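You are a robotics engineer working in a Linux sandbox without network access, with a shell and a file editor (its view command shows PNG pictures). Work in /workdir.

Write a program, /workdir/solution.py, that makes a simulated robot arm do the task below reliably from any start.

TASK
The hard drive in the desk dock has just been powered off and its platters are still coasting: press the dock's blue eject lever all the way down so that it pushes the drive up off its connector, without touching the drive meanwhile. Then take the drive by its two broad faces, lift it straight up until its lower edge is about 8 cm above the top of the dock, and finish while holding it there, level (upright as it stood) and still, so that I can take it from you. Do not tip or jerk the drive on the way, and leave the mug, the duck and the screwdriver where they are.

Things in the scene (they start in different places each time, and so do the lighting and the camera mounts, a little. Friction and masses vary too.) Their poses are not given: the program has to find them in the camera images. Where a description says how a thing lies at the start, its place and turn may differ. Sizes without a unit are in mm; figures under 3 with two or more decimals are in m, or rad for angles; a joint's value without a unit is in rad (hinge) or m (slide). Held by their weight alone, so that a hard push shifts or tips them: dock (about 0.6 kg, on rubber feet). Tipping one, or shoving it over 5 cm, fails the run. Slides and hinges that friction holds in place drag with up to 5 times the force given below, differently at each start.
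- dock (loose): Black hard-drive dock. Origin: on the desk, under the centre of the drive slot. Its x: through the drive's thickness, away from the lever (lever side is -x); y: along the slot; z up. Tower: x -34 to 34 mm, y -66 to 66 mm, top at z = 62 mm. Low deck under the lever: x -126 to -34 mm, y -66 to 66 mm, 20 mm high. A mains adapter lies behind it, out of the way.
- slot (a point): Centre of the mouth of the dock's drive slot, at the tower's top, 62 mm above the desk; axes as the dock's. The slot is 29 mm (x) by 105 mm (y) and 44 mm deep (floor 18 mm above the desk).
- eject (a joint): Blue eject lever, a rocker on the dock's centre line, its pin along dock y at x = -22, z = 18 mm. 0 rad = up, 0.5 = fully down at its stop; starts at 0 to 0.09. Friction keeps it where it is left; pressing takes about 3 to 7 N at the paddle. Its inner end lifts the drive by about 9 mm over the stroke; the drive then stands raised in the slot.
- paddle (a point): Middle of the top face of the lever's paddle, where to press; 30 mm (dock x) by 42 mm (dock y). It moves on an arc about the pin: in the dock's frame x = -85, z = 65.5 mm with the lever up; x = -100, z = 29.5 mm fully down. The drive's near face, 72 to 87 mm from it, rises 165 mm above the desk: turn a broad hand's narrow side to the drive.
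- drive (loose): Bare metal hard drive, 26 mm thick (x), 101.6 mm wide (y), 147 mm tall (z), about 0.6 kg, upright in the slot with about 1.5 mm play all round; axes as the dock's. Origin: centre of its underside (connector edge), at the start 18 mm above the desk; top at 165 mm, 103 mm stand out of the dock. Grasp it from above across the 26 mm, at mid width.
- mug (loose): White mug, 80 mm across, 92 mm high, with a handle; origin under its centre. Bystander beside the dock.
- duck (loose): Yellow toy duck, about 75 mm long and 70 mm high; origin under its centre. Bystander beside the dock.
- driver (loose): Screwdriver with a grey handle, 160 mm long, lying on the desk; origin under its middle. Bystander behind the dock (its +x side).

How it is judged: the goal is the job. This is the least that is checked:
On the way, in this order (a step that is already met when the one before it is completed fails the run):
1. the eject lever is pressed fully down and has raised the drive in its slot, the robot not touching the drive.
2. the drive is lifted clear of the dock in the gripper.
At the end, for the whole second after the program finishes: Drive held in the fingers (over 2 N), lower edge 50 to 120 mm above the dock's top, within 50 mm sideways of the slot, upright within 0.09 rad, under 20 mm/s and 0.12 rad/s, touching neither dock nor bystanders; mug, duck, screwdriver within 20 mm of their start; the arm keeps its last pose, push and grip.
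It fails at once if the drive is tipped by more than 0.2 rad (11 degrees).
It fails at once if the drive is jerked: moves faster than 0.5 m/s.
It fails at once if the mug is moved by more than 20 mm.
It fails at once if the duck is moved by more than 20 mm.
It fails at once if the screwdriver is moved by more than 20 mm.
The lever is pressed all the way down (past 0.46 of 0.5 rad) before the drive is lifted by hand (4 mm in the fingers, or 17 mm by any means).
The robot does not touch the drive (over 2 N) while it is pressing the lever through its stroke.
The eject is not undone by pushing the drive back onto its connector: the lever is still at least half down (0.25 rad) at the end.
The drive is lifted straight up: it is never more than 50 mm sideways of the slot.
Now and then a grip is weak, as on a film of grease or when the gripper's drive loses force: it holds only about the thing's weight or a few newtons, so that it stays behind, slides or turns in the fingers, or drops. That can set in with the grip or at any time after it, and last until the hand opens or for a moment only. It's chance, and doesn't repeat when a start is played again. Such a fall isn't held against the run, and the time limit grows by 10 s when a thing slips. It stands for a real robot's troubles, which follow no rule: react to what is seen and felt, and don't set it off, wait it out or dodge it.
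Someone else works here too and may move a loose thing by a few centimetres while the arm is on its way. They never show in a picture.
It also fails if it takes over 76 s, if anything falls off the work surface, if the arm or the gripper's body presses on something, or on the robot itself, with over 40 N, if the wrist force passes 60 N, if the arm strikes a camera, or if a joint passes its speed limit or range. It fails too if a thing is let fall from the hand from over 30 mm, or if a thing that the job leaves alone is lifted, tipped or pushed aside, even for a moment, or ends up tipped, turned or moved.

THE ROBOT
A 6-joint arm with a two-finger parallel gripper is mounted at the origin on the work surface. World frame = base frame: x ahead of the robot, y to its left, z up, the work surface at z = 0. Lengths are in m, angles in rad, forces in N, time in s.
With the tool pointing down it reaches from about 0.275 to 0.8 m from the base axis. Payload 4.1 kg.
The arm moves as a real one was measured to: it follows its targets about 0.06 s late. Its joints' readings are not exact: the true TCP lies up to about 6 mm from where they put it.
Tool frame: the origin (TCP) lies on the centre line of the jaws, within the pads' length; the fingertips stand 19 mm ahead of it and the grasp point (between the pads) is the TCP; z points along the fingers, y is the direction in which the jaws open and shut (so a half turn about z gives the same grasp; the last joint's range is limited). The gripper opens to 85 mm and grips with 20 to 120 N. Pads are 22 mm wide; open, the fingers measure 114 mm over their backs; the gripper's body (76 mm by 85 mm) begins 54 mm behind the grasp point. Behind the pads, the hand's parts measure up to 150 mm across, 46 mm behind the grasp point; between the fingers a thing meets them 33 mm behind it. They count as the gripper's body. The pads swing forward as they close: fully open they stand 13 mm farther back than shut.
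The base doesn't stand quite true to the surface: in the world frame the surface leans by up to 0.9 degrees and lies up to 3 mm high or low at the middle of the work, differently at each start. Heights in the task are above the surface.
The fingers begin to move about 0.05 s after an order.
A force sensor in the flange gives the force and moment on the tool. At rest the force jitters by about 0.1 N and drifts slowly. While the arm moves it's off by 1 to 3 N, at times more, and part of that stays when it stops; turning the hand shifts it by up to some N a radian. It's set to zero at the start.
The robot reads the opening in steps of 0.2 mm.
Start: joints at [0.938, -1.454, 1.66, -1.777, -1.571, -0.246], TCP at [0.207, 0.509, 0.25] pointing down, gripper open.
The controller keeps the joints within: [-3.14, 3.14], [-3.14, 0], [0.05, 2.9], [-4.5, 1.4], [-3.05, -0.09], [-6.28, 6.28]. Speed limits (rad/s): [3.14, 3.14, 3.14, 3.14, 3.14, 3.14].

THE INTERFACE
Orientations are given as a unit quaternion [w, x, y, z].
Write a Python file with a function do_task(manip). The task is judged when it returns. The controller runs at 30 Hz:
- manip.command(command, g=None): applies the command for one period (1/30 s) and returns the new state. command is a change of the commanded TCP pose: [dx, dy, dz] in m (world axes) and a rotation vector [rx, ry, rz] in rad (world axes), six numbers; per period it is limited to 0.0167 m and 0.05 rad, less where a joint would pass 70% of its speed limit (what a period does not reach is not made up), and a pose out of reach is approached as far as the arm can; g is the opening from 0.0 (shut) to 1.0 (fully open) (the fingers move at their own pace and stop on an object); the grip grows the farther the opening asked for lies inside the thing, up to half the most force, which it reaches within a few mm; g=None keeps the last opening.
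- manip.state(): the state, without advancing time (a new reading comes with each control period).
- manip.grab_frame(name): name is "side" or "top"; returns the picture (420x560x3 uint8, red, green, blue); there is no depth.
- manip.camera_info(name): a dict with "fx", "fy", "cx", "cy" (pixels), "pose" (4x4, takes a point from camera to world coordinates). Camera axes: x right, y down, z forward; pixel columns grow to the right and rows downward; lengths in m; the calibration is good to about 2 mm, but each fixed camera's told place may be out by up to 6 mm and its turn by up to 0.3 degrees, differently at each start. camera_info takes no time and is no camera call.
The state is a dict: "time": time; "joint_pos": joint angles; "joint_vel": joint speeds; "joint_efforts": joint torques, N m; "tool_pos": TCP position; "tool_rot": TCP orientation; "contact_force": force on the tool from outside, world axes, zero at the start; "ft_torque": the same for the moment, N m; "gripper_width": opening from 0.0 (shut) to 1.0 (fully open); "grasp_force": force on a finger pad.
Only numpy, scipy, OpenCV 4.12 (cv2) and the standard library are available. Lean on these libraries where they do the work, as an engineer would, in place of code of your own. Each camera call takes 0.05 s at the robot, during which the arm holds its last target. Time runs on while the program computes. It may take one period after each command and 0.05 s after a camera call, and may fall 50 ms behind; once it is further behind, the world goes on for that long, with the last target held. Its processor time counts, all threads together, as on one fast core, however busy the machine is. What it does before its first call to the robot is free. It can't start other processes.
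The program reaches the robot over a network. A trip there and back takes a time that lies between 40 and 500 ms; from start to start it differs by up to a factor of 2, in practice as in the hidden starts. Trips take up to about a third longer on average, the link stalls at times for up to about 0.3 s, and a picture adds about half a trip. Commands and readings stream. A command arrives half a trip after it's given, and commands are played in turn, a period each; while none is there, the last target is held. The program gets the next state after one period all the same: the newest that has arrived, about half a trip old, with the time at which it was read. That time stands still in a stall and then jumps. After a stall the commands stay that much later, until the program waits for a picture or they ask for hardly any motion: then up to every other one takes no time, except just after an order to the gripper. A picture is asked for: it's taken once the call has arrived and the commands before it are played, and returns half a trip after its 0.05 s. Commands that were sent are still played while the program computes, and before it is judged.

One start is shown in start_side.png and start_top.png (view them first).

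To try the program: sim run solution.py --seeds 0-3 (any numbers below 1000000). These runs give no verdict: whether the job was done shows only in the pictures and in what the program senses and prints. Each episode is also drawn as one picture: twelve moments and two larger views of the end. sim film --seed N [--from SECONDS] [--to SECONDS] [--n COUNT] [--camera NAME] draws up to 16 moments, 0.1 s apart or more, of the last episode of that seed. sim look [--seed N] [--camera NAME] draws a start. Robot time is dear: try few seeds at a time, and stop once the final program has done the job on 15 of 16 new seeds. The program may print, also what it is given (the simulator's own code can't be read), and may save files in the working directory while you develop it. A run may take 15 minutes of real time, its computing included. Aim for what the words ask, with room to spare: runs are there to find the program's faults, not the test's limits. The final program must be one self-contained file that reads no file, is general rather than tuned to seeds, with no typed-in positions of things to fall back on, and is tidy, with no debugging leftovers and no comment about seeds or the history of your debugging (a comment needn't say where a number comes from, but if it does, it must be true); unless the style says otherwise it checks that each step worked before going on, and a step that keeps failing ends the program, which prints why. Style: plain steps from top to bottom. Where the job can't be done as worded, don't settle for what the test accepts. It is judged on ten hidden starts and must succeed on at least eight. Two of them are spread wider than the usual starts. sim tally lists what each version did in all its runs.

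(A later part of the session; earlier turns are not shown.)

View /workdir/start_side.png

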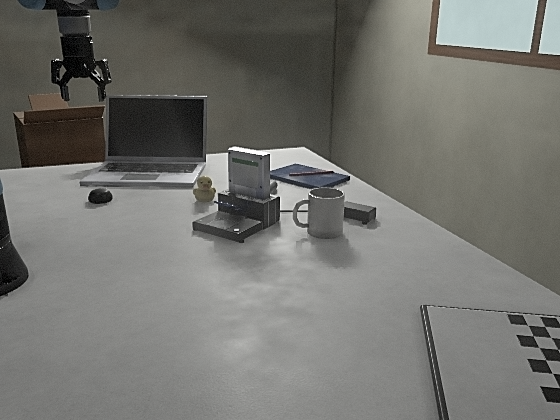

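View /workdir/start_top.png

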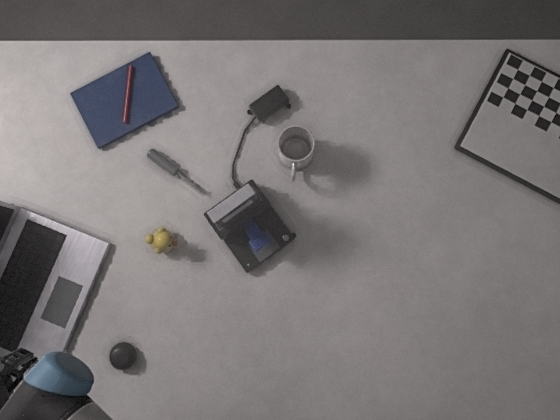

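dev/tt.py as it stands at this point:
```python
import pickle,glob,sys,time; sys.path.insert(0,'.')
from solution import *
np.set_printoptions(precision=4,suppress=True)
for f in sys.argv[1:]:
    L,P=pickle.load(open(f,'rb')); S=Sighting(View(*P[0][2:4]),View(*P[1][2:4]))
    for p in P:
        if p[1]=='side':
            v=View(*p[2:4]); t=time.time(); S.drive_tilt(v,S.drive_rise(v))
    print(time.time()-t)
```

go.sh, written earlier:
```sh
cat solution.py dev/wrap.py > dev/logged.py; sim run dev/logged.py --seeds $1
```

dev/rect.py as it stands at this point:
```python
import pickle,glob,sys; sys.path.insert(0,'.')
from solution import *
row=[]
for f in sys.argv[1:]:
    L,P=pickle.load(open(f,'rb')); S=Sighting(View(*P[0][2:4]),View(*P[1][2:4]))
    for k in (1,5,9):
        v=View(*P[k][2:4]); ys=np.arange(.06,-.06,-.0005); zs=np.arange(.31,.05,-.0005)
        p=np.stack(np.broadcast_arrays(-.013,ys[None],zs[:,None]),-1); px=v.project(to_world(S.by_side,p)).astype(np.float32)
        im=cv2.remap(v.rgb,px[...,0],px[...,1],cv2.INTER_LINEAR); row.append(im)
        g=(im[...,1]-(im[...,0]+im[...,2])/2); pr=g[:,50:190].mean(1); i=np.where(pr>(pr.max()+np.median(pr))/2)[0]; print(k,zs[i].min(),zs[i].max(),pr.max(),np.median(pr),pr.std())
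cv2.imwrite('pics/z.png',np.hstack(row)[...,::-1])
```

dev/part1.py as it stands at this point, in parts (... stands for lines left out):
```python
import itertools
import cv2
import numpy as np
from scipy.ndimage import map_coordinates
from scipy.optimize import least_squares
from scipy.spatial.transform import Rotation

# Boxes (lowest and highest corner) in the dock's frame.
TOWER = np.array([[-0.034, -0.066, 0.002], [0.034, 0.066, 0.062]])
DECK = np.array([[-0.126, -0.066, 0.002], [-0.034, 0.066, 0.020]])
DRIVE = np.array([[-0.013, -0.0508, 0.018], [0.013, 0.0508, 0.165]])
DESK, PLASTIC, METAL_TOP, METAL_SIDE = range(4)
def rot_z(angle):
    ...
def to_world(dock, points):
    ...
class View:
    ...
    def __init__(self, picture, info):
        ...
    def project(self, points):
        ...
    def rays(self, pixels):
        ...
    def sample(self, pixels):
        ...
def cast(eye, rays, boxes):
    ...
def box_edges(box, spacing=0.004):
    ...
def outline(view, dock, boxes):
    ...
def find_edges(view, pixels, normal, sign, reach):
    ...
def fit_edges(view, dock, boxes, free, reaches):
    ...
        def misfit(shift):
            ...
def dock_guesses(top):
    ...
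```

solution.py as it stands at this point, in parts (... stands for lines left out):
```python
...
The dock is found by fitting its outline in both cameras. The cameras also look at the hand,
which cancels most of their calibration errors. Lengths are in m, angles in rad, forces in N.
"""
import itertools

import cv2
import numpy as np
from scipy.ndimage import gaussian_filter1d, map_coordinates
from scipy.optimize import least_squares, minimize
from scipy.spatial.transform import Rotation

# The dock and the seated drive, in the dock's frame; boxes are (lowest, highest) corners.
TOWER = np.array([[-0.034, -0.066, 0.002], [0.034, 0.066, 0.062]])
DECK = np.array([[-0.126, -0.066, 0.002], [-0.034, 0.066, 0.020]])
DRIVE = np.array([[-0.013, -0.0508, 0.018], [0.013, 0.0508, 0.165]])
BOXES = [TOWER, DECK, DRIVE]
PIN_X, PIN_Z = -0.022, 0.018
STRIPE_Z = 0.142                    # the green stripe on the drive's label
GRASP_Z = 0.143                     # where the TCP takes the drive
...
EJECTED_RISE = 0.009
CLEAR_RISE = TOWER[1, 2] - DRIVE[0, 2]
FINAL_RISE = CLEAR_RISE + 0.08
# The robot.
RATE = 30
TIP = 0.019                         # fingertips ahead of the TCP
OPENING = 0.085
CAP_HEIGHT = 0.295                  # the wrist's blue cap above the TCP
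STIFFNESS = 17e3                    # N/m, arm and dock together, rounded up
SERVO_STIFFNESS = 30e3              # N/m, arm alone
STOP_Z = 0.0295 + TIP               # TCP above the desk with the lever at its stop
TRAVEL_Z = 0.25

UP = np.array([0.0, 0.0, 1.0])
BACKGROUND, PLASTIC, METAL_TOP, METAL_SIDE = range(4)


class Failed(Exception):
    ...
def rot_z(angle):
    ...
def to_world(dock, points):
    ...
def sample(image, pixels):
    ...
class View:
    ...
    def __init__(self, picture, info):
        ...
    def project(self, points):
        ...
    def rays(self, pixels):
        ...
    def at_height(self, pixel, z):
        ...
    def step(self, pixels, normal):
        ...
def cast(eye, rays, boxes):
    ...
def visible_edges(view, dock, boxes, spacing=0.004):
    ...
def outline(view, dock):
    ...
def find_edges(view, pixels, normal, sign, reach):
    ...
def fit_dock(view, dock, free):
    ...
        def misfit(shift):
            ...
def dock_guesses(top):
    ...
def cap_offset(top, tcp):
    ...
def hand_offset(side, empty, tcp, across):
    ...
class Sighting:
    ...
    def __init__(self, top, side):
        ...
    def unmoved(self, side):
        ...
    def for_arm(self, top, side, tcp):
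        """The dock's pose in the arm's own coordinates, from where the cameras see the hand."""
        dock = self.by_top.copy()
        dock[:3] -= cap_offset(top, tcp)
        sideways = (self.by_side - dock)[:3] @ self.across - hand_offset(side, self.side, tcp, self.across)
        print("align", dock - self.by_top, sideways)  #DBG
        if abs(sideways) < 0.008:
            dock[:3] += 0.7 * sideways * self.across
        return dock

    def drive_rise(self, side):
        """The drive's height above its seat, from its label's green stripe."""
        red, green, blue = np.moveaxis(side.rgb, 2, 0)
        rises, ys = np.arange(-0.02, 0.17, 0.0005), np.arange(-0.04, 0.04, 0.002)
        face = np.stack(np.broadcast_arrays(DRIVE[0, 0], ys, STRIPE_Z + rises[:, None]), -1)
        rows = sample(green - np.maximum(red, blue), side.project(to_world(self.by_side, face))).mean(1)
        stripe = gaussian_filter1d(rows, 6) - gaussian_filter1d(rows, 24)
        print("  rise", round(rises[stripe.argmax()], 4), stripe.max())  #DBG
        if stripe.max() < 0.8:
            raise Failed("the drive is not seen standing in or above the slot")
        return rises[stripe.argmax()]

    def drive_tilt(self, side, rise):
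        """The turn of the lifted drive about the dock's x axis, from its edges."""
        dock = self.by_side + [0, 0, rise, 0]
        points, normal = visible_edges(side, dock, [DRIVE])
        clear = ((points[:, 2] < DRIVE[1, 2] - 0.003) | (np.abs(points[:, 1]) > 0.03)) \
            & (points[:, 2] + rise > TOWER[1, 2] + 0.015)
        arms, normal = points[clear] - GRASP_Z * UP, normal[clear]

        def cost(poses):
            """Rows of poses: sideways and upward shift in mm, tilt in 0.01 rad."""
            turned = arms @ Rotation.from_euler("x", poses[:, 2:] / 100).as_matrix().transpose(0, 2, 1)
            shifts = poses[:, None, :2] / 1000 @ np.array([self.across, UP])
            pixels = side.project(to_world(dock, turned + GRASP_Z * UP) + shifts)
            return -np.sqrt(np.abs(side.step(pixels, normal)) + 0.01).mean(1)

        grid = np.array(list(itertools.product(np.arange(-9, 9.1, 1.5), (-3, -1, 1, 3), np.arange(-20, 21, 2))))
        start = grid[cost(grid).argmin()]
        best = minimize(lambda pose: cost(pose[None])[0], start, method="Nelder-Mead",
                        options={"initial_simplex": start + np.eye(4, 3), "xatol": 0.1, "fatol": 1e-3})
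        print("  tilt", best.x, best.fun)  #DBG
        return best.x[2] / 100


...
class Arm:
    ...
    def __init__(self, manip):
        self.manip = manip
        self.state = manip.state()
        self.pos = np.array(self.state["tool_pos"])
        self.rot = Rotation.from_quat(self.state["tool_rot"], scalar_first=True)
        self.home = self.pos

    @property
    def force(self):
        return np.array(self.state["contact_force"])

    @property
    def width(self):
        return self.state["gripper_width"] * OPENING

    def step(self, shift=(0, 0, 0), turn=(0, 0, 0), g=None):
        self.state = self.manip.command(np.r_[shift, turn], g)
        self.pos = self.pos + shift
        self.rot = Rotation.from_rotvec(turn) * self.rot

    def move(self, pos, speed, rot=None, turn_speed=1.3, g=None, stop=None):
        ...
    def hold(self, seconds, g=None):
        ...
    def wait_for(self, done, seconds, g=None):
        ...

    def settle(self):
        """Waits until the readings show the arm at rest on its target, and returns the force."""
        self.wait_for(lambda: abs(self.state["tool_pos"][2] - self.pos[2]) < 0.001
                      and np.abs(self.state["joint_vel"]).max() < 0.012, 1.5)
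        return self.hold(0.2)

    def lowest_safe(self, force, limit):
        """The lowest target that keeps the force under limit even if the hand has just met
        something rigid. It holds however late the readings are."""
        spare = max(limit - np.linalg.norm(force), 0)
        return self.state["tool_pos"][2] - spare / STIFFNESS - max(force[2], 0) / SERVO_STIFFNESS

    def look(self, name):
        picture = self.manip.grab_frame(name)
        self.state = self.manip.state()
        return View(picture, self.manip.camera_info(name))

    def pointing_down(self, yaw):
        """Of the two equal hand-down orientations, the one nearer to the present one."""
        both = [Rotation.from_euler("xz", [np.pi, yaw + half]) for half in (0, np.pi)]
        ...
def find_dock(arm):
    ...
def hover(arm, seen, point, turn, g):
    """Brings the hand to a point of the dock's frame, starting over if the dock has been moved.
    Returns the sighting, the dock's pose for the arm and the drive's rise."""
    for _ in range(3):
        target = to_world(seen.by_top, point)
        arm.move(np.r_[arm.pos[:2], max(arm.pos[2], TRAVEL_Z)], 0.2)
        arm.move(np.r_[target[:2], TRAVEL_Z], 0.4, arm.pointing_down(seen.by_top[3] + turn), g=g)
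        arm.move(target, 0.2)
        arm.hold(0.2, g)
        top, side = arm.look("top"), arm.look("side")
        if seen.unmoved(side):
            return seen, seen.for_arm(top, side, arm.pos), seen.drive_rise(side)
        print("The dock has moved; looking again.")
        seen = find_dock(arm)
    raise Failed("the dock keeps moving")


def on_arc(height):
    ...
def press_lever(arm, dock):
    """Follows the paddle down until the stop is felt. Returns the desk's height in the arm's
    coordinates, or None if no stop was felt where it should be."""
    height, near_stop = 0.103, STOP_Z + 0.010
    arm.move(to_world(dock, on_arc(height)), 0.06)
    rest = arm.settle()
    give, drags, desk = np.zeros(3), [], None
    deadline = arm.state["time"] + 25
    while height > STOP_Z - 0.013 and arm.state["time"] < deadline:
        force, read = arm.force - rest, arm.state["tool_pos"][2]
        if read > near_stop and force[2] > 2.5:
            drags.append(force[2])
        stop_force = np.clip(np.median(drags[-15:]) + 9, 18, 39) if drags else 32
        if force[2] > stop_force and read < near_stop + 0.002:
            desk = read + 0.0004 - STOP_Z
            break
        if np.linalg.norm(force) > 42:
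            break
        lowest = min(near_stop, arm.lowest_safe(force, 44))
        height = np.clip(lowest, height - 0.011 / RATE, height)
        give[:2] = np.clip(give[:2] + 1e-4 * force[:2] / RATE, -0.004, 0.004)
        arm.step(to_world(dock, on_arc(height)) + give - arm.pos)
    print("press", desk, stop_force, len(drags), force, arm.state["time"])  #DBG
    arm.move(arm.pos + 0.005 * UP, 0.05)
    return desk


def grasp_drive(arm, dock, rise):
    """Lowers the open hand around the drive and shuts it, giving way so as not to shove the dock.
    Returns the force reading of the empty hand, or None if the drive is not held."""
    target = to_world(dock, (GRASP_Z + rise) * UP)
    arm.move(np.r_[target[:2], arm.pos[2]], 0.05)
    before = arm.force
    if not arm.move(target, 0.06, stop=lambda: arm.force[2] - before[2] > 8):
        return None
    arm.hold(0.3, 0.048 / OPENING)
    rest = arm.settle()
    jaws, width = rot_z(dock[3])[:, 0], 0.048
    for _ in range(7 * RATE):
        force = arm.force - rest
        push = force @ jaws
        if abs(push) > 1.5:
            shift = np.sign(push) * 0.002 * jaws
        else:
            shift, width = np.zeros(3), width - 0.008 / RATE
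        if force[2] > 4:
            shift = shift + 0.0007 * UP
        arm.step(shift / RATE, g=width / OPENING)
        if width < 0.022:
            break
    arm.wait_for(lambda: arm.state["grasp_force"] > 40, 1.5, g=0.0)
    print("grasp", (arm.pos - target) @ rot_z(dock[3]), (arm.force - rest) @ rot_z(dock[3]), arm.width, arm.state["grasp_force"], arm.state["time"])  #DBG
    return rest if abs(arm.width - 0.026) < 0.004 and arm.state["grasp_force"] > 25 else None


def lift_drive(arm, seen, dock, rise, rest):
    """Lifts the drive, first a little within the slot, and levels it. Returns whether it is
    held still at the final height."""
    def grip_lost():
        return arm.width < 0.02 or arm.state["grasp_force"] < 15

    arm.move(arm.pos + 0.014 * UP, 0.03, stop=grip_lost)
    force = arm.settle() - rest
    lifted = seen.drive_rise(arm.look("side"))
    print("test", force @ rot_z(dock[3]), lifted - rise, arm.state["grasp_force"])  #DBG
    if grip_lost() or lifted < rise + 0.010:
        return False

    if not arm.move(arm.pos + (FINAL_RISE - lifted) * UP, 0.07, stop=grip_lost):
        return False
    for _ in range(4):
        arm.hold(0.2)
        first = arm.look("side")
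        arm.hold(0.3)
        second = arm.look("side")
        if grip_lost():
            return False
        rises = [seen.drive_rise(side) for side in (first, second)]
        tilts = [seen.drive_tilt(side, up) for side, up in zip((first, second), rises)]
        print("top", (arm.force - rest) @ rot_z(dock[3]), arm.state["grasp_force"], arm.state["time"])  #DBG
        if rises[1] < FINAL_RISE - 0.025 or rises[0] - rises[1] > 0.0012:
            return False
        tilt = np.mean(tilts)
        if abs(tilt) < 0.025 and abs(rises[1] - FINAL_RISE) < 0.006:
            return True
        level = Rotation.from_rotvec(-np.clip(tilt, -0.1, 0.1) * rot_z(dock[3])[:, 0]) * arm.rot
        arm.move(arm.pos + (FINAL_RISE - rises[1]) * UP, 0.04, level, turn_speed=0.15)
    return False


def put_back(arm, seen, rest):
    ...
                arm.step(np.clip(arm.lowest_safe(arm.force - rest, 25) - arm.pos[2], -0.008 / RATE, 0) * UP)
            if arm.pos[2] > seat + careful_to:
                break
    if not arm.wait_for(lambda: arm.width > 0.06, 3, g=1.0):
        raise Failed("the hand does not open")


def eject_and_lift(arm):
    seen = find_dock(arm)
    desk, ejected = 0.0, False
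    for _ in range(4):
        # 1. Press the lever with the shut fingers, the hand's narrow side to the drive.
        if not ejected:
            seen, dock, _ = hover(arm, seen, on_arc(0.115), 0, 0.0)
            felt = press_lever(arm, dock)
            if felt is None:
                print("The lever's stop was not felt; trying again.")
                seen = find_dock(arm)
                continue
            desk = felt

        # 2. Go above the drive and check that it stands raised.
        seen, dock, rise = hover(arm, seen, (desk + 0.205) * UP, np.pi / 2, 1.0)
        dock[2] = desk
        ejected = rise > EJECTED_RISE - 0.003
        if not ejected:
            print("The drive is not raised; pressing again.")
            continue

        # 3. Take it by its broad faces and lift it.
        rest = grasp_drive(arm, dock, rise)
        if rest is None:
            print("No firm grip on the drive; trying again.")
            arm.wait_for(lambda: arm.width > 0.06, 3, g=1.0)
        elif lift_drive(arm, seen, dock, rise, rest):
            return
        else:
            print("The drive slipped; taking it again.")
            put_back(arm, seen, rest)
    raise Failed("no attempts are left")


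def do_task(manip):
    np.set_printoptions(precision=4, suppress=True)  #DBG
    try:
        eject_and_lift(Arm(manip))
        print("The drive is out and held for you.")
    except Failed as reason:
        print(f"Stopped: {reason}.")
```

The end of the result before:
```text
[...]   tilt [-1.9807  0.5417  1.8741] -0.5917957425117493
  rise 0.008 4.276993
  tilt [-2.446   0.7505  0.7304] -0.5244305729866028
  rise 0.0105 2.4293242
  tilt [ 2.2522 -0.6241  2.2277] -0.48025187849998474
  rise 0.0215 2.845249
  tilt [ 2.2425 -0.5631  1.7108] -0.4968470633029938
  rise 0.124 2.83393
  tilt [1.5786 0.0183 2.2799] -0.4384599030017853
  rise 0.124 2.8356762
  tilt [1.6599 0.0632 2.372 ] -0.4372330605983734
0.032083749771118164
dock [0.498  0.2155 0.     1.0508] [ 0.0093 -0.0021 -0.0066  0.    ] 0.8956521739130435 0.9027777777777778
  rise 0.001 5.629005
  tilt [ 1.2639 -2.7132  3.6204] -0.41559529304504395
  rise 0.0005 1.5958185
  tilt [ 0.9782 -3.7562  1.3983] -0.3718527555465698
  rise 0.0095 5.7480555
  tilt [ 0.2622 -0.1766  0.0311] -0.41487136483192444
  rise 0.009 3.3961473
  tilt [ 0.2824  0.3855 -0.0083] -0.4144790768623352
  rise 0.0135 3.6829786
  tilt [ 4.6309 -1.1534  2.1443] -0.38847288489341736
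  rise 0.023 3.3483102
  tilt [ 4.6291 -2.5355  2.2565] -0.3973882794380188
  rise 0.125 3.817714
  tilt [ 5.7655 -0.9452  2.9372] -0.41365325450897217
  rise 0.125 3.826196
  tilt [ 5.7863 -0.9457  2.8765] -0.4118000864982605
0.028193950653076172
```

```bash
cd /workdir; python3 - <<'E'
s=open('solution.py').read()
s=s.replace("the dock's pose for the arm and the drive's rise.","the dock's pose for the arm and the last side picture.").replace("arm.pos), seen.drive_rise(side)","arm.pos), side")
s=s.replace("seen, dock, rise = hover(","seen, dock, side = hover(").replace("        dock[2] = desk\n","        dock[2] = desk\n        rise = seen.drive_rise(side)\n").replace("abs(tilt) < 0.025","abs(tilt) < 0.03")
open('solution.py','w').write(s)
E
sh dev/go.sh 4-9
```

```text
seed 4: ran (30.31 s, 0.53 s of it while the program computed)
  peaks (forces smoothed over 0.04 s; joint_speed as a share of its limit): {'wrist_N': 28.52, 'joint_speed': 0.4}
  printed:
    dock [0.6214 0.0407 0.     0.32  ] [ 0.0015 -0.0005  0.0015  0.    ] 0.8080808080808081 0.7089201877934272
    unmoved 0.9384615384615385
    align [0.0062 0.001  0.     0.    ] -0.0022542307632605076
    press 0.004268304773020773 18.0 80 [-2.8393  0.8479 18.1594] 12.1417
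    unmoved 0.9384615384615385
    align [0.0063 0.0026 0.     0.    ] -0.0031532732985927302
      rise 0.008 4.613908
    grasp [-0.0007  0.      0.    ] [ 0.4786 -1.0721  0.7883] 0.025308899297423887 58.21958899497986 23.525
      rise 0.0215 2.4199648
    test [ 1.4004 -0.4133 -6.6929] 0.013500000000000012 58.86186718940735
      rise 0.1245 2.9687054
      rise 0.1245 2.7768672
      tilt [-0.054  -0.9888  0.9072] -0.3910452127456665
      tilt [-0.0353 -1.2476  1.2433] -0.3879755735397339
    top [-0.138  -0.5157 -6.8107] 58.91328155994415 28.8167
    The drive is out and held for you.
    data/r_224561746.pkl
seed 5: ran (29.16 s, 0.24 s of it while the program computed)
  peaks (forces smoothed over 0.04 s; joint_speed as a share of its limit): {'wrist_N': 31.62, 'joint_speed': 0.35}
  printed:
    dock [0.596  0.0297 0.     0.4858] [-0.0001  0.      0.0015  0.    ] 0.9802371541501976 0.8066037735849056
    unmoved 0.9206349206349206
    align [0.0026 0.0004 0.     0.    ] -0.0009281029788108454
    press -0.0010157890520804819 19.976923155782895 84 [-7.1108  0.5595 22.2029] 11.7
    unmoved 0.9603174603174603
    align [0.0024 0.0025 0.     0.    ] -0.0013965208501995304
      rise 0.0085 7.540352
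    grasp [-0.0004 -0.     -0.    ] [ 0.0357 -0.1769  1.3764] 0.025308899297423887 58.19612681865692 22.725
      rise 0.0225 3.7415698
    test [ 1.0632 -0.2444 -7.1852] 0.014000000000000012 58.84155750274658
      rise 0.1235 4.133335
      rise 0.124 4.076836
      tilt [0.11   0.7144 2.7263] -0.45000240206718445
      tilt [0.1841 0.2596 2.8582] -0.450460821390152
    top [ 0.0122  0.5398 -7.1124] 58.78385603427887 27.6917
    The drive is out and held for you.
    data/r_224558379.pkl
seed 6: stopped at 76.00 s: out of time (76.0 s, 0.58 s of it while the program computed)
  peaks (forces smoothed over 0.04 s; joint_speed as a share of its limit): {'wrist_N': 33.4, 'joint_speed': 0.41}
  printed:
    dock [ 0.6088 -0.0372  0.      0.5711] [ 0.0013 -0.0005  0.0055  0.    ] 0.8315789473684211 0.7452830188679245
    unmoved 0.9384615384615385
    align [0.0057 0.0007 0.     0.    ] -0.0036391546266751488
    press 0.003291295014199655 18.338117812718167 96 [-3.8652  1.9547 20.8644] 12.7417
    unmoved 0.9923076923076923
    align [0.0055 0.0016 0.     0.    ] -0.003635316441735625
      rise 0.008 7.6552076
    grasp [-0.0008 -0.      0.    ] [-0.5533 -0.298   1.1457] 0.025308899297423887 58.594536781311035 24.2667
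      rise 0.021 3.9331884
    test [ 2.4532 -0.2149 -6.1566] 0.013000000000000012 58.98796498775482
      rise -0.02 7.28756
      rise -0.02 7.160018
      tilt [ -0.525   -1.261  -16.3807] -0.24049629271030426
      tilt [ -0.5238  -2.0527 -16.6316] -0.2417295128107071
    top [ 0.0241 -0.3267 -6.3842] 58.95768463611603 29.6417
    The drive slipped; taking it again.
      rise -0.02 7.2618766
    unmoved 0.9769230769230769
    align [0.0054 0.0014 0.     0.    ] -0.0033988757336326676
      rise -0.02 8.671046
    The drive is not raised; pressing again.
    unmoved 0.9307692307692308
    align [0.0057 0.0007 0.     0.    ] -0.0036637341338137184
    press None 32 0 [ 0.0612  0.1134 25.5074] 62.6917
    The lever's stop was not felt; trying again.
    dock [ 0.6074 -0.0375  0.      0.5721] [ 0.0024 -0.001   0.0068  0.    ] 0.7 0.5330188679245284
    unmoved 0.9435483870967742
    align [0.0057 0.0007 0.     0.    ] -0.0024092274926828076
    data/r_224598444.pkl
seed 7: ran (58.21 s, 0.29 s of it while the program computed)
  peaks (forces smoothed over 0.04 s; joint_speed as a share of its limit): {'wrist_N': 29.23, 'joint_speed': 0.36}
  printed:
    dock [0.5939 0.0562 0.     0.4389] [-0.0039  0.0015  0.0025  0.    ] 0.8636363636363636 0.8301886792452831
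    unmoved 0.9140625
    align [0.0056 0.0028 0.     0.    ] -0.0044660073053306
    press 0.001213593817194339 23.128039685812674 88 [-4.6197  0.5406 23.8477] 12.025
    unmoved 0.96875
    align [0.0059 0.004  0.     0.    ] -0.004601278656156645
      rise 0.009 4.7780967
    grasp [ 0. -0. -0.] [-1.2799 -0.4012  2.3818] 0.025308899297423887 58.17354440689087 22.875
      rise 0.023 2.3227146
    test [-0.1982  0.1647 -6.4775] 0.014000000000000012 58.538026213645935
      rise 0.124 3.0361214
      rise 0.0065 3.0307088
      tilt [-0.0577  2.2753 -0.0732] -0.35687825083732605
      tilt [-0.185   3.0324 -4.1282] -0.2788523733615875
    top [-0.1985  0.0335 -6.4015] 58.547784090042114 27.75
    The drive slipped; taking it again.
      rise 0.0065 3.1212273
    unmoved 0.9765625
    align [0.0058 0.0039 0.     0.    ] -0.004570215460956437
      rise 0.018 1.9903646
    grasp [-0.  0.  0.] [-0.0553 -0.1827  0.1419] 0.0 0.0 36.7667
    No firm grip on the drive; trying again.
    unmoved 0.96875
    align [0.0059 0.0039 0.     0.    ] -0.0046358813079845525
      rise 0.017 1.929497
    grasp [ 0. -0. -0.] [-0.0272 -0.0553 -0.0529] 0.0 0.0 46.4333
    No firm grip on the drive; trying again.
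    unmoved 0.96875
    align [0.0059 0.0038 0.     0.    ] -0.004616116487249366
      rise 0.018 1.9494535
    grasp [-0. -0.  0.] [ 0.0673 -0.0307 -0.0582] 0.0 0.0 56.1833
    No firm grip on the drive; trying again.
    Stopped: no attempts are left.
    data/r_224576909.pkl
seed 8: ran (41.85 s, 0.31 s of it while the program computed)
  peaks (forces smoothed over 0.04 s; joint_speed as a share of its limit): {'wrist_N': 31.27, 'joint_speed': 0.35}
  printed:
    dock [0.5451 0.1629 0.     0.9182] [ 0.0003 -0.0001 -0.0046  0.    ] 0.9782608695652174 0.8598130841121495
    unmoved 0.9844961240310077
    align [0.0011 0.0042 0.     0.    ] -0.002603094055094988
    press 0.0008696624651237175 18.358494162894623 89 [-4.7027 -0.758  19.8399] 12.6417
    unmoved 0.9534883720930233
    align [0.0005 0.0057 0.     0.    ] -0.003174590593480587
      rise 0.0085 5.01564
    grasp [-0.  0. -0.] [-1.9752  0.0327  2.4879] 0.025471135831381733 43.90525817871094 23.95
      rise 0.009 3.3154714
    test [ 0.1826 -0.0491 -2.3866] 0.0005000000000000004 27.377960085868835
    The drive slipped; taking it again.
      rise 0.009 3.3305416
    unmoved 0.9534883720930233
    align [0.0005 0.0056 0.     0.    ] -0.0030668499149258416
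      rise 0.0105 5.351431
    grasp [-0.  0.  0.] [-0.921   0.2103  1.9517] 0.025308899297423887 58.435667753219604 34.9917
      rise 0.022 3.115212
    test [ 0.1334  0.3157 -6.1262] 0.01150000000000001 58.84002149105072
      rise 0.124 3.6179202
      rise 0.1245 3.6443703
      tilt [0.9883 0.7988 1.6108] -0.4774876534938812
      tilt [1.0423 0.301  1.691 ] -0.4756017029285431
    top [-0.046   0.2365 -6.3727] 58.842530250549316 40.3333
    The drive is out and held for you.
    data/r_224597415.pkl
seed 9: ran (30.92 s, 0.43 s of it while the program computed)
  peaks (forces smoothed over 0.04 s; joint_speed as a share of its limit): {'wrist_N': 28.54, 'joint_speed': 0.34}
  printed:
    dock [0.5949 0.0251 0.     0.9068] [-0.0103  0.0037 -0.0029  0.    ] 0.8072916666666666 0.8785046728971962
    unmoved 1.0
    align [-0.0038 -0.0016  0.      0.    ] -0.004331838408664163
    press 0.0010422785255067499 18.0 78 [-4.1975  0.5479 19.0021] 12.7417
    unmoved 1.0
    align [-0.0044 -0.0002  0.      0.    ] -0.004367183182659996
      rise 0.009 5.1064787
    grasp [ 0. -0.  0.] [-0.4353  0.4938  1.8982] 0.025308899297423887 51.731168031692505 23.9167
      rise 0.022 2.9128141
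    test [ 1.1582  0.0556 -7.3642] 0.013000000000000012 58.84317934513092
      rise 0.124 3.464536
      rise 0.124 3.4504156
      tilt [ 0.6237 -0.6346  1.2053] -0.5004411339759827
      tilt [ 0.5779 -0.6446  1.212 ] -0.5001264214515686
    top [-0.0411 -0.0106 -6.9333] 58.809624910354614 29.3833
    The drive is out and held for you.
    data/r_224589210.pkl
seed 4 drawn, picture: /workdir/pics/film_13_4.png
seed 5 drawn, picture: /workdir/pics/film_13_5.png
seed 6 drawn, picture: /workdir/pics/film_13_6.png
seed 7 drawn, picture: /workdir/pics/film_13_7.png
seed 8 drawn, picture: /workdir/pics/film_13_8.png
seed 9 drawn, picture: /workdir/pics/film_13_9.png
6 run
```

```bash
cd /workdir; sed -i 's/for k in (1,5,9)/for k in (1,5,6,7,8)/' dev/rect.py; python3 dev/rect.py data/r_224598444.pkl data/r_224576909.pkl >/dev/null 2>&1; python3 - <<'E'
import pickle,numpy as np
np.set_printoptions(precision=2,suppress=True,linewidth=200)
L,P=pickle.load(open('data/r_224597415.pkl','rb'))
for i,s in enumerate(L):
    if 22.6<s['time']<28 and i%3==0: print(i,round(s['time'],2),s['tool_pos']*1000,s['contact_force'],s['g'],round(s['gripper_width']*85,1),round(s['grasp_force'],1))
E
```

View /workdir/pics/z.png

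View /workdir/pics/film_13_6.png

```text
606 22.66 [543.47 169.12 152.35] [6.11 0.27 0.14] 0.37333333333333446 35.0 0.0
609 22.73 [543.47 169.13 152.35] [5.86 0.   0.32] 0.3639215686274522 34.4 0.0
612 22.86 [543.46 169.14 152.32] [6.28 0.19 0.2 ] 0.3545098039215699 33.4 0.0
615 22.94 [543.47 169.13 152.36] [6.2  0.37 0.27] 0.3450980392156876 32.6 0.0
618 23.05 [543.47 169.15 152.35] [5.9  0.27 0.1 ] 0.3356862745098053 31.8 0.0
621 23.16 [543.49 169.13 152.36] [6.18 0.24 0.14] 0.326274509803923 31.0 0.0
624 23.26 [543.48 169.1  152.36] [6.13 0.18 0.01] 0.3168627450980407 30.2 0.0
627 23.33 [543.48 169.13 152.36] [5.7  0.18 0.29] 0.3074509803921584 29.5 0.1
630 23.46 [543.48 169.12 152.34] [6.14 0.23 0.27] 0.2980392156862761 28.6 0.0
633 23.54 [543.48 169.13 152.36] [ 5.8  -0.    0.26] 0.28862745098039383 27.9 0.1
636 23.66 [543.47 169.11 152.35] [6.05 0.09 0.11] 0.27921568627451154 26.9 0.0
639 23.73 [543.46 169.11 152.36] [ 5.46 -0.13  0.92] 0.2698039215686292 26.4 3.2
642 23.82 [543.41 169.03 152.37] [ 4.95 -0.61  1.99] 0.2603921568627469 26.0 15.3
645 23.95 [543.47 168.98 152.46] [ 4.86 -1.27  2.67] 0.0 25.5 43.9
648 24.06 [543.47 168.92 152.46] [ 1.69 -5.44  0.14] None 25.3 59.4
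651 24.14 [543.5  169.05 152.42] [ 5.91 -0.15  0.03] None 25.5 43.5
654 24.25 [543.48 169.06 152.37] [ 6.11 -0.09  0.12] None 25.6 28.0
657 24.34 [543.47 169.07 152.34] [ 6.1  -0.27  0.31] None 25.6 27.7
660 24.46 [543.33 169.12 152.64] [ 6.62  0.05 -2.61] None 25.6 27.4
663 24.54 [543.32 169.13 153.63] [ 6.08  0.31 -2.49] None 25.6 27.4
666 24.66 [543.32 169.12 155.92] [ 6.4   0.3  -2.91] None 25.6 27.4
669 24.76 [543.35 169.12 158.33] [ 5.51  0.11 -2.54] None 25.6 25.4
672 24.85 [543.34 169.12 160.64] [ 5.81  0.46 -2.06] None 25.6 23.3
675 24.95 [543.36 169.11 163.01] [ 6.03  0.51 -1.86] None 25.6 21.4
678 25.05 [543.38 169.09 164.81] [ 6.44  0.72 -2.25] None 25.5 27.1
681 25.17 [543.38 169.1  166.01] [ 6.07  0.5  -2.47] None 25.5 27.3
684 25.24 [543.39 169.11 166.16] [ 6.18  0.43 -2.34] None 25.5 27.3
687 25.32 [543.36 169.11 166.15] [ 6.45  0.37 -2.14] None 25.5 27.4
690 26.06 [543.38 169.1  166.16] [ 6.15  0.36 -1.9 ] None 25.5 27.4
693 26.06 [543.38 169.1  166.16] [ 6.15  0.36 -1.9 ] None 25.5 27.4
696 26.32 [543.37 169.13 166.17] [ 6.12  0.58 -2.05] None 25.5 27.4
699 26.42 [543.47 169.08 166.01] [5.86 0.35 2.03] 1.0 25.5 27.9
702 26.53 [543.58 169.1  165.36] [5.71 0.21 2.85] 1.0 25.5 28.6
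705 26.61 [543.57 169.06 164.98] [5.68 0.16 2.64] 1.0 25.5 29.0
708 26.73 [543.5  169.13 164.9 ] [6.1  0.76 0.01] 1.0 30.2 0.0
711 26.82 [543.48 169.12 164.8 ] [ 6.11  0.62 -0.26] 1.0 44.8 0.0
714 26.93 [543.46 169.14 164.78] [ 5.85  0.76 -0.24] 1.0 60.8 0.0
717 27.03 [543.47 169.15 164.77] [ 5.96  0.77 -0.19] None 74.6 0.0
720 27.08 [543.46 169.15 164.8 ] [ 5.96  0.57 -0.08] None 81.3 0.0
723 27.23 [543.41 169.15 164.93] [ 6.26  0.67 -0.59] None 85.0 0.0
726 27.33 [543.33 169.09 168.94] [ 6.54  0.94 -1.18] None 85.0 0.0
729 27.38 [543.33 169.11 173.07] [ 6.4   0.29 -1.1 ] None 85.0 0.0
732 27.49 [543.39 169.14 185.96] [ 6.36  1.22 -0.17] None 85.0 0.0
735 27.6 [543.45 169.13 202.36] [ 6.26  0.16 -0.56] None 85.0 0.0
738 27.72 [543.54 169.13 220.92] [ 5.87  0.23 -0.24] None 85.0 0.0
741 27.83 [543.57 169.14 236.87] [6.59 0.93 0.33] 1.0 85.0 0.0
744 27.93 [543.61 169.13 245.6 ] [5.82 0.47 1.13] 1.0 85.0 0.0
```

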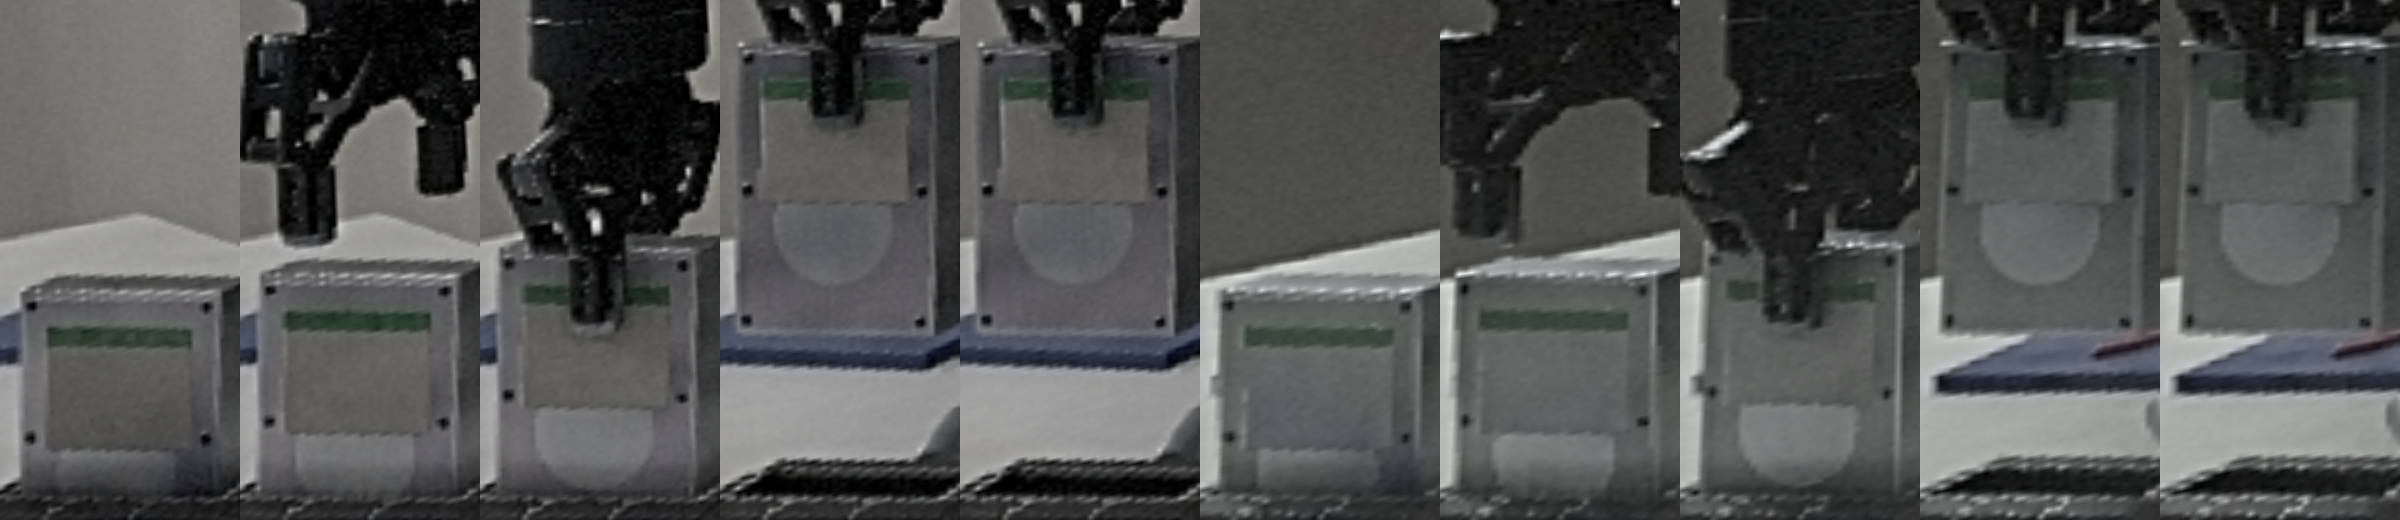

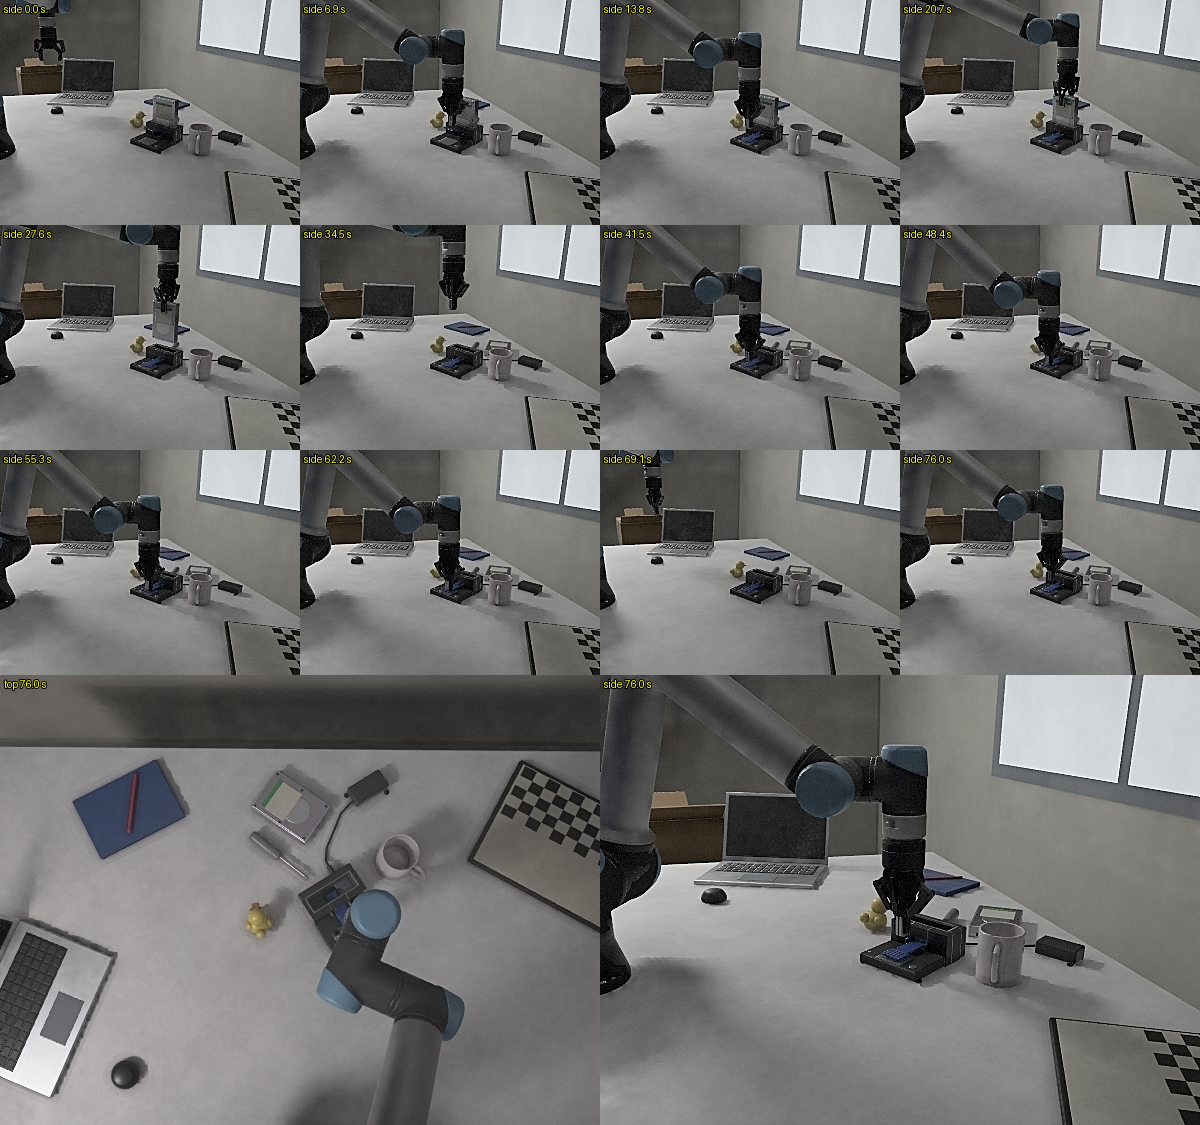

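```bash
cd /workdir; python3 - <<'E'
s=open('solution.py').read()
def rep(a,b):
    global s
    assert s.count(a)==1,a
    s=s.replace(a,b)
def between(a,b,new):
    global s
    i=s.index(a); j=s.index(b,i); s=s[:i]+new+s[j:]
rep("        if abs(sideways) < 0.008:\n            dock[:3] += 0.7 * sideways","        if abs(sideways) < 0.015:\n            dock[:3] += sideways")
between("    def drive_rise","    def drive_tilt",'''    def drive_rise(self, side, lowest=-0.005, highest=CLEAR_RISE + 0.005):
        """The drive's height above its seat, from its label's green stripe."""
        red, green, blue = np.moveaxis(cv2.GaussianBlur(side.rgb, (0, 0), 0.7), 2, 0)
        greenness = np.maximum(green - np.maximum(red, blue), 0)
        rises = np.arange(lowest, highest, 0.0005)
        ys, zs = np.arange(-0.04, 0.04, 0.002), np.arange(-0.004, 0.0041, 0.001)

        def band(offset):
            heights = STRIPE_Z + offset + rises[:, None, None] + zs[:, None]
            face = np.stack(np.broadcast_arrays(DRIVE[0, 0], ys, heights), -1)
            return sample(greenness, side.project(to_world(self.by_side, face))).mean((1, 2))

        stripe = band(0) - np.maximum(band(-0.012), band(0.012))
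        print("  rise", round(rises[stripe.argmax()], 4), stripe.max())  #DBG
        if stripe.max() < 1.5:
            raise Failed("the drive is not seen standing in the slot or hanging above it")
        return rises[stripe.argmax()]

''')
rep("import gaussian_filter1d, map","import map")
rep("        self.home = self.pos\n","        self.home = self.pos\n        self.sent = [(-np.inf, self.pos[2])]\n")
rep("        self.rot = Rotation.from_rotvec(turn) * self.rot\n","        self.rot = Rotation.from_rotvec(turn) * self.rot\n        self.sent.append((self.state[\"time\"], self.pos[2]))\n")
between("    def lowest_safe","    def look",'''    def lowest_safe(self, force, limit):
        """The lowest target that keeps the force under limit even if the hand has just met
        something rigid: the present reading's target, less what the spare force allows."""
        sagged = self.state["tool_pos"][2] - max(force[2], 0) / SERVO_STIFFNESS
        played = [z for time, z in self.sent[-3 * RATE:] if time < self.state["time"] - LONGEST_DELAY]
        spare = max(limit - np.linalg.norm(force), 0)
        return min([sagged] + played[-1:]) - spare / STIFFNESS

''')
rep("self.sent = [(-np.inf, self.pos[2])]","self.sent = []")
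rep("STOP_Z = 0.0295","LONGEST_DELAY = 1.0                 # s, from a command to the reading that shows it\nFIRM_GRIP = 45\nSTOP_Z = 0.0295")
rep("+ 9, 18, 39) if drags else 32","+ 9, 20, 42) if drags else 30")
rep("np.linalg.norm(force) > 42","np.linalg.norm(force) > 46")
rep("lowest_safe(force, 44)","lowest_safe(force, 47)")
rep('''arm.state["grasp_force"] > 40, 1.5''','''arm.state["grasp_force"] > FIRM_GRIP, 1.5''')
rep('''rest if abs(arm.width - 0.026) < 0.004 and arm.state["grasp_force"] > 25 else None''','''rest if arm.gripping() else None''')
rep("    def step(self, shift",'''    def gripping(self):
        """Whether the fingers press firmly on something as thick as the drive."""
        return abs(self.width - 0.026) < 0.004 and self.state["grasp_force"] > FIRM_GRIP

    def open_hand(self):
        if not self.wait_for(lambda: self.width > 0.06, 3, g=1.0):
            raise Failed("the hand does not open")

    def step(self, shift''')
between("def lift_drive","def eject_and_lift",'''def held_rise(arm, seen, side, dock):
    """The rise of the drive in the hand; it can only have slid down in the fingers."""
    unslid = arm.pos[2] - dock[2] - GRASP_Z
    return seen.drive_rise(side, unslid - 0.05, unslid + 0.01)


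def lift_drive(arm, seen, dock, rise):
    """Lifts the drive, first a little within the slot, and levels it. Returns whether it is
    held firmly and still at the final height."""
    def grip_lost():
        return not arm.gripping()

    if not arm.move(arm.pos + 0.014 * UP, 0.03, stop=grip_lost):
        return False
    arm.hold(0.2)
    lifted = held_rise(arm, seen, arm.look("side"), dock)
    print("test", lifted - rise, arm.state["grasp_force"])  #DBG
    if lifted < rise + 0.009 or not arm.move(arm.pos + (FINAL_RISE - lifted) * UP, 0.08, stop=grip_lost):
        return False

    for _ in range(4):
        arm.hold(0.2)
        first = arm.look("side")
        arm.hold(0.3)
        second = arm.look("side")
        if grip_lost():
            return False
        was, rise = (held_rise(arm, seen, side, dock) for side in (first, second))
        slid = arm.pos[2] - dock[2] - GRASP_Z - rise
        if slid > 0.03 or was - rise > 0.0018:
            return False
        tilt = (seen.drive_tilt(first, was) + seen.drive_tilt(second, rise)) / 2
        print("top", slid, arm.state["grasp_force"], arm.state["time"])  #DBG
        if abs(tilt) < 0.035 and abs(rise - FINAL_RISE) < 0.006:
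            return True
        level = Rotation.from_rotvec(-np.clip(tilt, -0.1, 0.1) * rot_z(dock[3])[:, 0]) * arm.rot
        if not arm.move(arm.pos + (FINAL_RISE - rise) * UP, 0.04, level, turn_speed=0.15, stop=grip_lost):
            return False
    return False


def lower_gently(arm, z, rest):
    """Lowers the drive to a TCP height. Returns False if something takes its weight first."""
    for _ in range(10 * RATE):
        force = arm.force - rest
        if force[2] > 1:
            return False
        if arm.state["tool_pos"][2] < z + 0.001:
            return True
        lowest = max(z, arm.lowest_safe(force, 30))
        arm.step(np.clip(lowest - arm.pos[2], -0.008 / RATE, 0) * UP)
    return False


def put_back(arm, seen, dock, rest):
    """Stands the drive in its slot again, if it is still in the fingers."""
    side = arm.look("side")
    if arm.width < 0.02:
        return
    rise = held_rise(arm, seen, side, dock)
    seat = arm.pos[2] - rise
    if rise > CLEAR_RISE - 0.003:
        tilt = seen.drive_tilt(side, rise)
        along = rot_z(dock[3])[:, 1]
        swing = (GRASP_Z - DRIVE[0, 2]) * tilt if abs(tilt) > 0.035 else 0
        over_mouth = np.r_[arm.pos[:2], seat + CLEAR_RISE + 0.003] - swing * along
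        for offset in (0, 0.0025, -0.0025, 0.005, -0.005):
            arm.move(over_mouth + offset * along, 0.09)
            if lower_gently(arm, seat + CLEAR_RISE - 0.004, rest) or arm.width < 0.02:
                break
            arm.move(np.r_[arm.pos[:2], over_mouth[2]], 0.03)
        else:
            raise Failed("the drive is slipping and does not go back into its slot")
    if arm.width > 0.02 and rise > EJECTED_RISE + 0.003:
        arm.move(np.r_[arm.pos[:2], seat + EJECTED_RISE + 0.003], 0.03, stop=lambda: arm.force[2] - rest[2] > 8)
        lower_gently(arm, seat + EJECTED_RISE - 0.003, rest)


''')
between("def eject_and_lift","def do_task",'''def eject_and_lift(arm):
    seen = find_dock(arm)
    ejected = False
    for _ in range(4):
        # 1. Press the lever with the shut fingers, the hand's narrow side to the drive.
        just_pressed = not ejected
        if just_pressed:
            seen, dock, _ = hover(arm, seen, on_arc(0.115), 0, 0.0)
            desk = press_lever(arm, dock)
            if desk is None:
                print("The lever's stop was not felt; trying again.")
                seen = find_dock(arm)
                continue

        # 2. Go above the drive and check that it stands raised. A slip can push the lever back.
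        seen, dock, side = hover(arm, seen, (desk + 0.205) * UP, np.pi / 2, 1.0)
        dock[2] = desk
        rise = seen.drive_rise(side)
        ejected = rise > EJECTED_RISE - (0.004 if just_pressed else 0.002)
        if not ejected:
            print("The drive is not raised; pressing again.")
            continue

        # 3. Take it by its broad faces.
        rest = grasp_drive(arm, dock, rise)
        if rest is None:
            print("No firm grip on the drive; trying again.")
            arm.open_hand()
            continue

        # 4. Lift it and hold it.
        if lift_drive(arm, seen, dock, rise):
            return
        print("The drive is slipping; taking it again.")
        put_back(arm, seen, dock, rest)
        arm.open_hand()
    raise Failed("no attempts are left")


''')
open('solution.py','w').write(s)
E
cat > dev/tt.py <<'E'
import pickle,glob,sys,time; sys.path.insert(0,'.')
import solution as So
from solution import *
np.set_printoptions(precision=4,suppress=True)
for f in sys.argv[1:]:
    So.print=lambda *a:None
    L,P=pickle.load(open(f,'rb')); S=Sighting(View(*P[0][2:4]),View(*P[1][2:4]))
    So.print=lambda *a:print('%6.1f(%4.1f)'%(a[1]*1e3,a[2]),end=' ')
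    for p in P[1:2]+P[4:]:
        if p[1]=='side':
            try:S.drive_rise(View(*p[2:4]),-.005,.14)
            except Failed: pass
    print()
E
python3 dev/tt.py data/r_*
```

```text
  -0.5( 9.9)    7.5( 9.6)    7.0( 5.6)    9.0( 5.8)   20.0( 6.2)  121.5( 5.5)  122.0( 5.7) 
  -0.0( 8.8)    8.0( 8.2)    7.5( 6.6)   10.5( 3.7)   21.5( 4.3)  123.5( 4.1)  123.5( 4.1) 
   1.0( 8.3)    9.0( 8.2)    9.0( 4.6)   13.5( 5.0)   23.0( 4.7)  125.0( 5.2)  125.0( 5.2) 
   0.5(10.5)    8.5(10.6)   22.5( 5.2)  123.5( 5.4)  123.5( 5.3) 
  -0.5( 6.3)    7.5( 4.8)   21.5( 2.5)  124.0( 2.7)  124.0( 2.6) 
   1.5( 8.1)    9.5( 7.3)   23.0( 3.6)  123.5( 4.7)  123.5( 4.7)  123.0( 4.6)   25.5( 0.7)   25.5( 0.5)   26.0( 0.8) 
   1.5( 8.1)   10.0( 7.8)   22.5( 4.4)  123.5( 5.4)  123.5( 5.4) 
   0.5( 9.0)    8.5( 8.0)    9.0( 5.2)    9.0( 5.2)   10.5( 8.5)   21.5( 4.8)  123.5( 5.5)  123.5( 5.4) 
  -1.0(10.0)    7.5(11.3)   20.5( 5.6)  123.0( 6.6)  122.5( 6.7)  122.5( 6.5)  140.0( 0.1)  109.5( 0.0)   -5.0( 0.0)   72.5( 0.0)
```

```bash
cd /workdir; sed -i 's/stripe.max() < 1.5/stripe.max() < 1.2/' solution.py; sh dev/go.sh 6-7; cat > dev/inj.py <<'E'

_lift=lift_drive; _n=[0]
def lift_drive(*a):
    r=_lift(*a); _n[0]+=1
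    return r and _n[0]>1
E
cat solution.py dev/inj.py dev/wrap.py > dev/putback.py; sim run dev/putback.py --seeds 10-11
```

```text
seed 6: ran (29.97 s, 0.31 s of it while the program computed)
  peaks (forces smoothed over 0.04 s; joint_speed as a share of its limit): {'wrist_N': 30.39, 'joint_speed': 0.35}
  printed:
    dock [ 0.6088 -0.0372  0.      0.5711] [ 0.0013 -0.0005  0.0055  0.    ] 0.8315789473684211 0.7452830188679245
    unmoved 0.9461538461538461
    align [0.0056 0.0006 0.     0.    ] -0.003629092683667181
    press 0.0033133867247131243 20.0 99 [-3.9194  1.933  21.1383] 12.5417
    unmoved 1.0
    align [0.0055 0.0016 0.     0.    ] -0.003599833451013127
      rise 0.0075 11.273552
    grasp [ 0. -0. -0.] [-0.273  -0.0359  1.4161] 0.025308899297423887 51.469239592552185 23.7
      rise 0.0205 5.4967737
    test 0.013000000000000015 59.04644429683685
      rise 0.123 6.5005703
      rise 0.123 6.4328694
      tilt [-1.9352  2.1659  0.9472] -0.4050191640853882
      tilt [-1.9186  2.0295  0.9255] -0.4057706892490387
    top 0.00199999999999996 58.96466910839081 28.475
    The drive is out and held for you.
    data/r_224722324.pkl
seed 7: ran (28.71 s, 0.38 s of it while the program computed)
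  peaks (forces smoothed over 0.04 s; joint_speed as a share of its limit): {'wrist_N': 31.81, 'joint_speed': 0.36}
  printed:
    dock [0.5939 0.0562 0.     0.4389] [-0.0039  0.0015  0.0025  0.    ] 0.8636363636363636 0.8301886792452831
    unmoved 0.921875
    align [0.0056 0.0028 0.     0.    ] -0.004426782922943188
    press 0.0012036319560487854 22.990153317702006 88 [-4.7661  0.516  24.0307] 11.775
    unmoved 0.9765625
    align [0.0059 0.004  0.     0.    ] -0.004843165658650273
      rise 0.0095 7.193417
    grasp [-0.0003  0.      0.    ] [-0.4921 -0.29    1.6372] 0.025308899297423887 58.42597961425781 22.8083
      rise 0.0225 3.6944668
    test 0.01300000000000013 58.823643922805786
      rise 0.1235 4.9214587
      rise 0.1235 4.91097
      tilt [-0.5069  3.6597  1.7107] -0.3871508836746216
      tilt [-0.4881  3.7616  1.7602] -0.385150283575058
    top 0.0014999999999999597 58.79468321800232 27.1917
    The drive is out and held for you.
    data/r_224719243.pkl
seed 6 drawn, picture: /workdir/pics/film_15_6.png
seed 7 drawn, picture: /workdir/pics/film_15_7.png
2 run
seed 10: ran (62.78 s, 0.27 s of it while the program computed)
  peaks (forces smoothed over 0.04 s; joint_speed as a share of its limit): {'wrist_N': 39.95, 'joint_speed': 0.42}
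  printed:
    dock [ 0.5436 -0.0793  0.      0.3733] [-0.001   0.0003  0.0068  0.    ] 0.8848167539267016 0.7877358490566038
    unmoved 0.9375
    align [0.0026 0.     0.     0.    ] -0.0022382037135432356
    press 0.0020125281799752634 20.0 84 [-8.3692  4.5898 30.0519] 13.125
    unmoved 0.9196428571428571
    align [0.0032 0.0018 0.     0.    ] -0.0032414106547951917
      rise 0.008 4.60271
    grasp [0. 0. 0.] [-0.8304  0.1289  2.2913] 0.025308899297423887 58.351916670799255 24.2667
    The drive is slipping; taking it again.
      rise 0.008 2.1377935
    unmoved 0.9107142857142857
    align [0.0031 0.0017 0.     0.    ] -0.0029409325242271797
      rise 0.0045 4.71949
    The drive is not raised; pressing again.
    unmoved 0.9017857142857143
    align [0.0026 0.     0.     0.    ] -0.0022215119182426787
    press 0.001908743345486054 30 0 [-11.3507   5.69    32.1844] 39.05
    unmoved 0.9107142857142857
    align [0.0031 0.0018 0.     0.    ] -0.0029430512278277123
      rise 0.005 4.70126
    The drive is not raised; pressing again.
    unmoved 0.9196428571428571
    align [0.0025 0.     0.     0.    ] -0.002403393212615697
    press 0.0018722026489004645 30 0 [-12.1078   5.2647  32.8888] 55.85
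    unmoved 0.9107142857142857
    align [0.0032 0.0019 0.     0.    ] -0.0031943226057574627
      rise 0.0045 4.6663103
    The drive is not raised; pressing again.
    Stopped: no attempts are left.
    data/r_224770340.pkl
seed 11: ran (48.59 s, 0.61 s of it while the program computed)
  peaks (forces smoothed over 0.04 s; joint_speed as a share of its limit): {'wrist_N': 41.64, 'joint_speed': 0.36}
  printed:
    dock [0.5092 0.0615 0.     0.2826] [ 0.0064 -0.0017  0.0025  0.    ] 0.9696969696969697 0.7793427230046949
    unmoved 0.9349593495934959
    align [0.0067 0.0012 0.     0.    ] 0.00017797665253912705
    press -0.0030252132168016033 20.0 77 [-8.9013 -0.8424 21.8988] 12.1833
    unmoved 0.959349593495935
    align [0.0071 0.0022 0.     0.    ] -0.001196434723610273
      rise 0.009 4.6907983
    grasp [-0. -0. -0.] [-1.4999  0.3064  2.9651] 0.025308899297423887 58.53562653064728 23.3083
      rise 0.0225 2.0897572
    test 0.013499999999999991 59.15089309215546
      rise 0.123 2.7129326
      rise 0.1225 2.661306
      tilt [-0.3391  0.971   0.859 ] -0.3904731571674347
      tilt [-0.323   1.3899  0.92  ] -0.389732301235199
    top 0.00199999999999996 59.13862466812134 27.9417
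    The drive is slipping; taking it again.
      rise 0.1215 2.6603222
      tilt [-0.3443  2.02    0.6937] -0.3913310766220093
    unmoved 0.959349593495935
    align [0.0071 0.0021 0.     0.    ] -0.001231288406305394
      rise 0.008 4.4967847
    grasp [-0.0006  0.      0.    ] [0.2584 0.101  1.1532] 0.025308899297423887 58.678786754608154 42.475
      rise 0.022 2.0717473
    test 0.014000000000000182 59.260321855545044
      rise 0.123 3.0678983
      rise 0.1225 3.0544474
      tilt [-0.51    1.066   1.1131] -0.3796998858451843
      tilt [-0.8297  1.7636  0.2739] -0.37886959314346313
    top 0.0014999999999999597 59.25490200519562 47.1
    The drive is out and held for you.
    data/r_224758186.pkl
seed 10 drawn, picture: /workdir/pics/film_17_10.png
seed 11 drawn, picture: /workdir/pics/film_17_11.png
2 run
```

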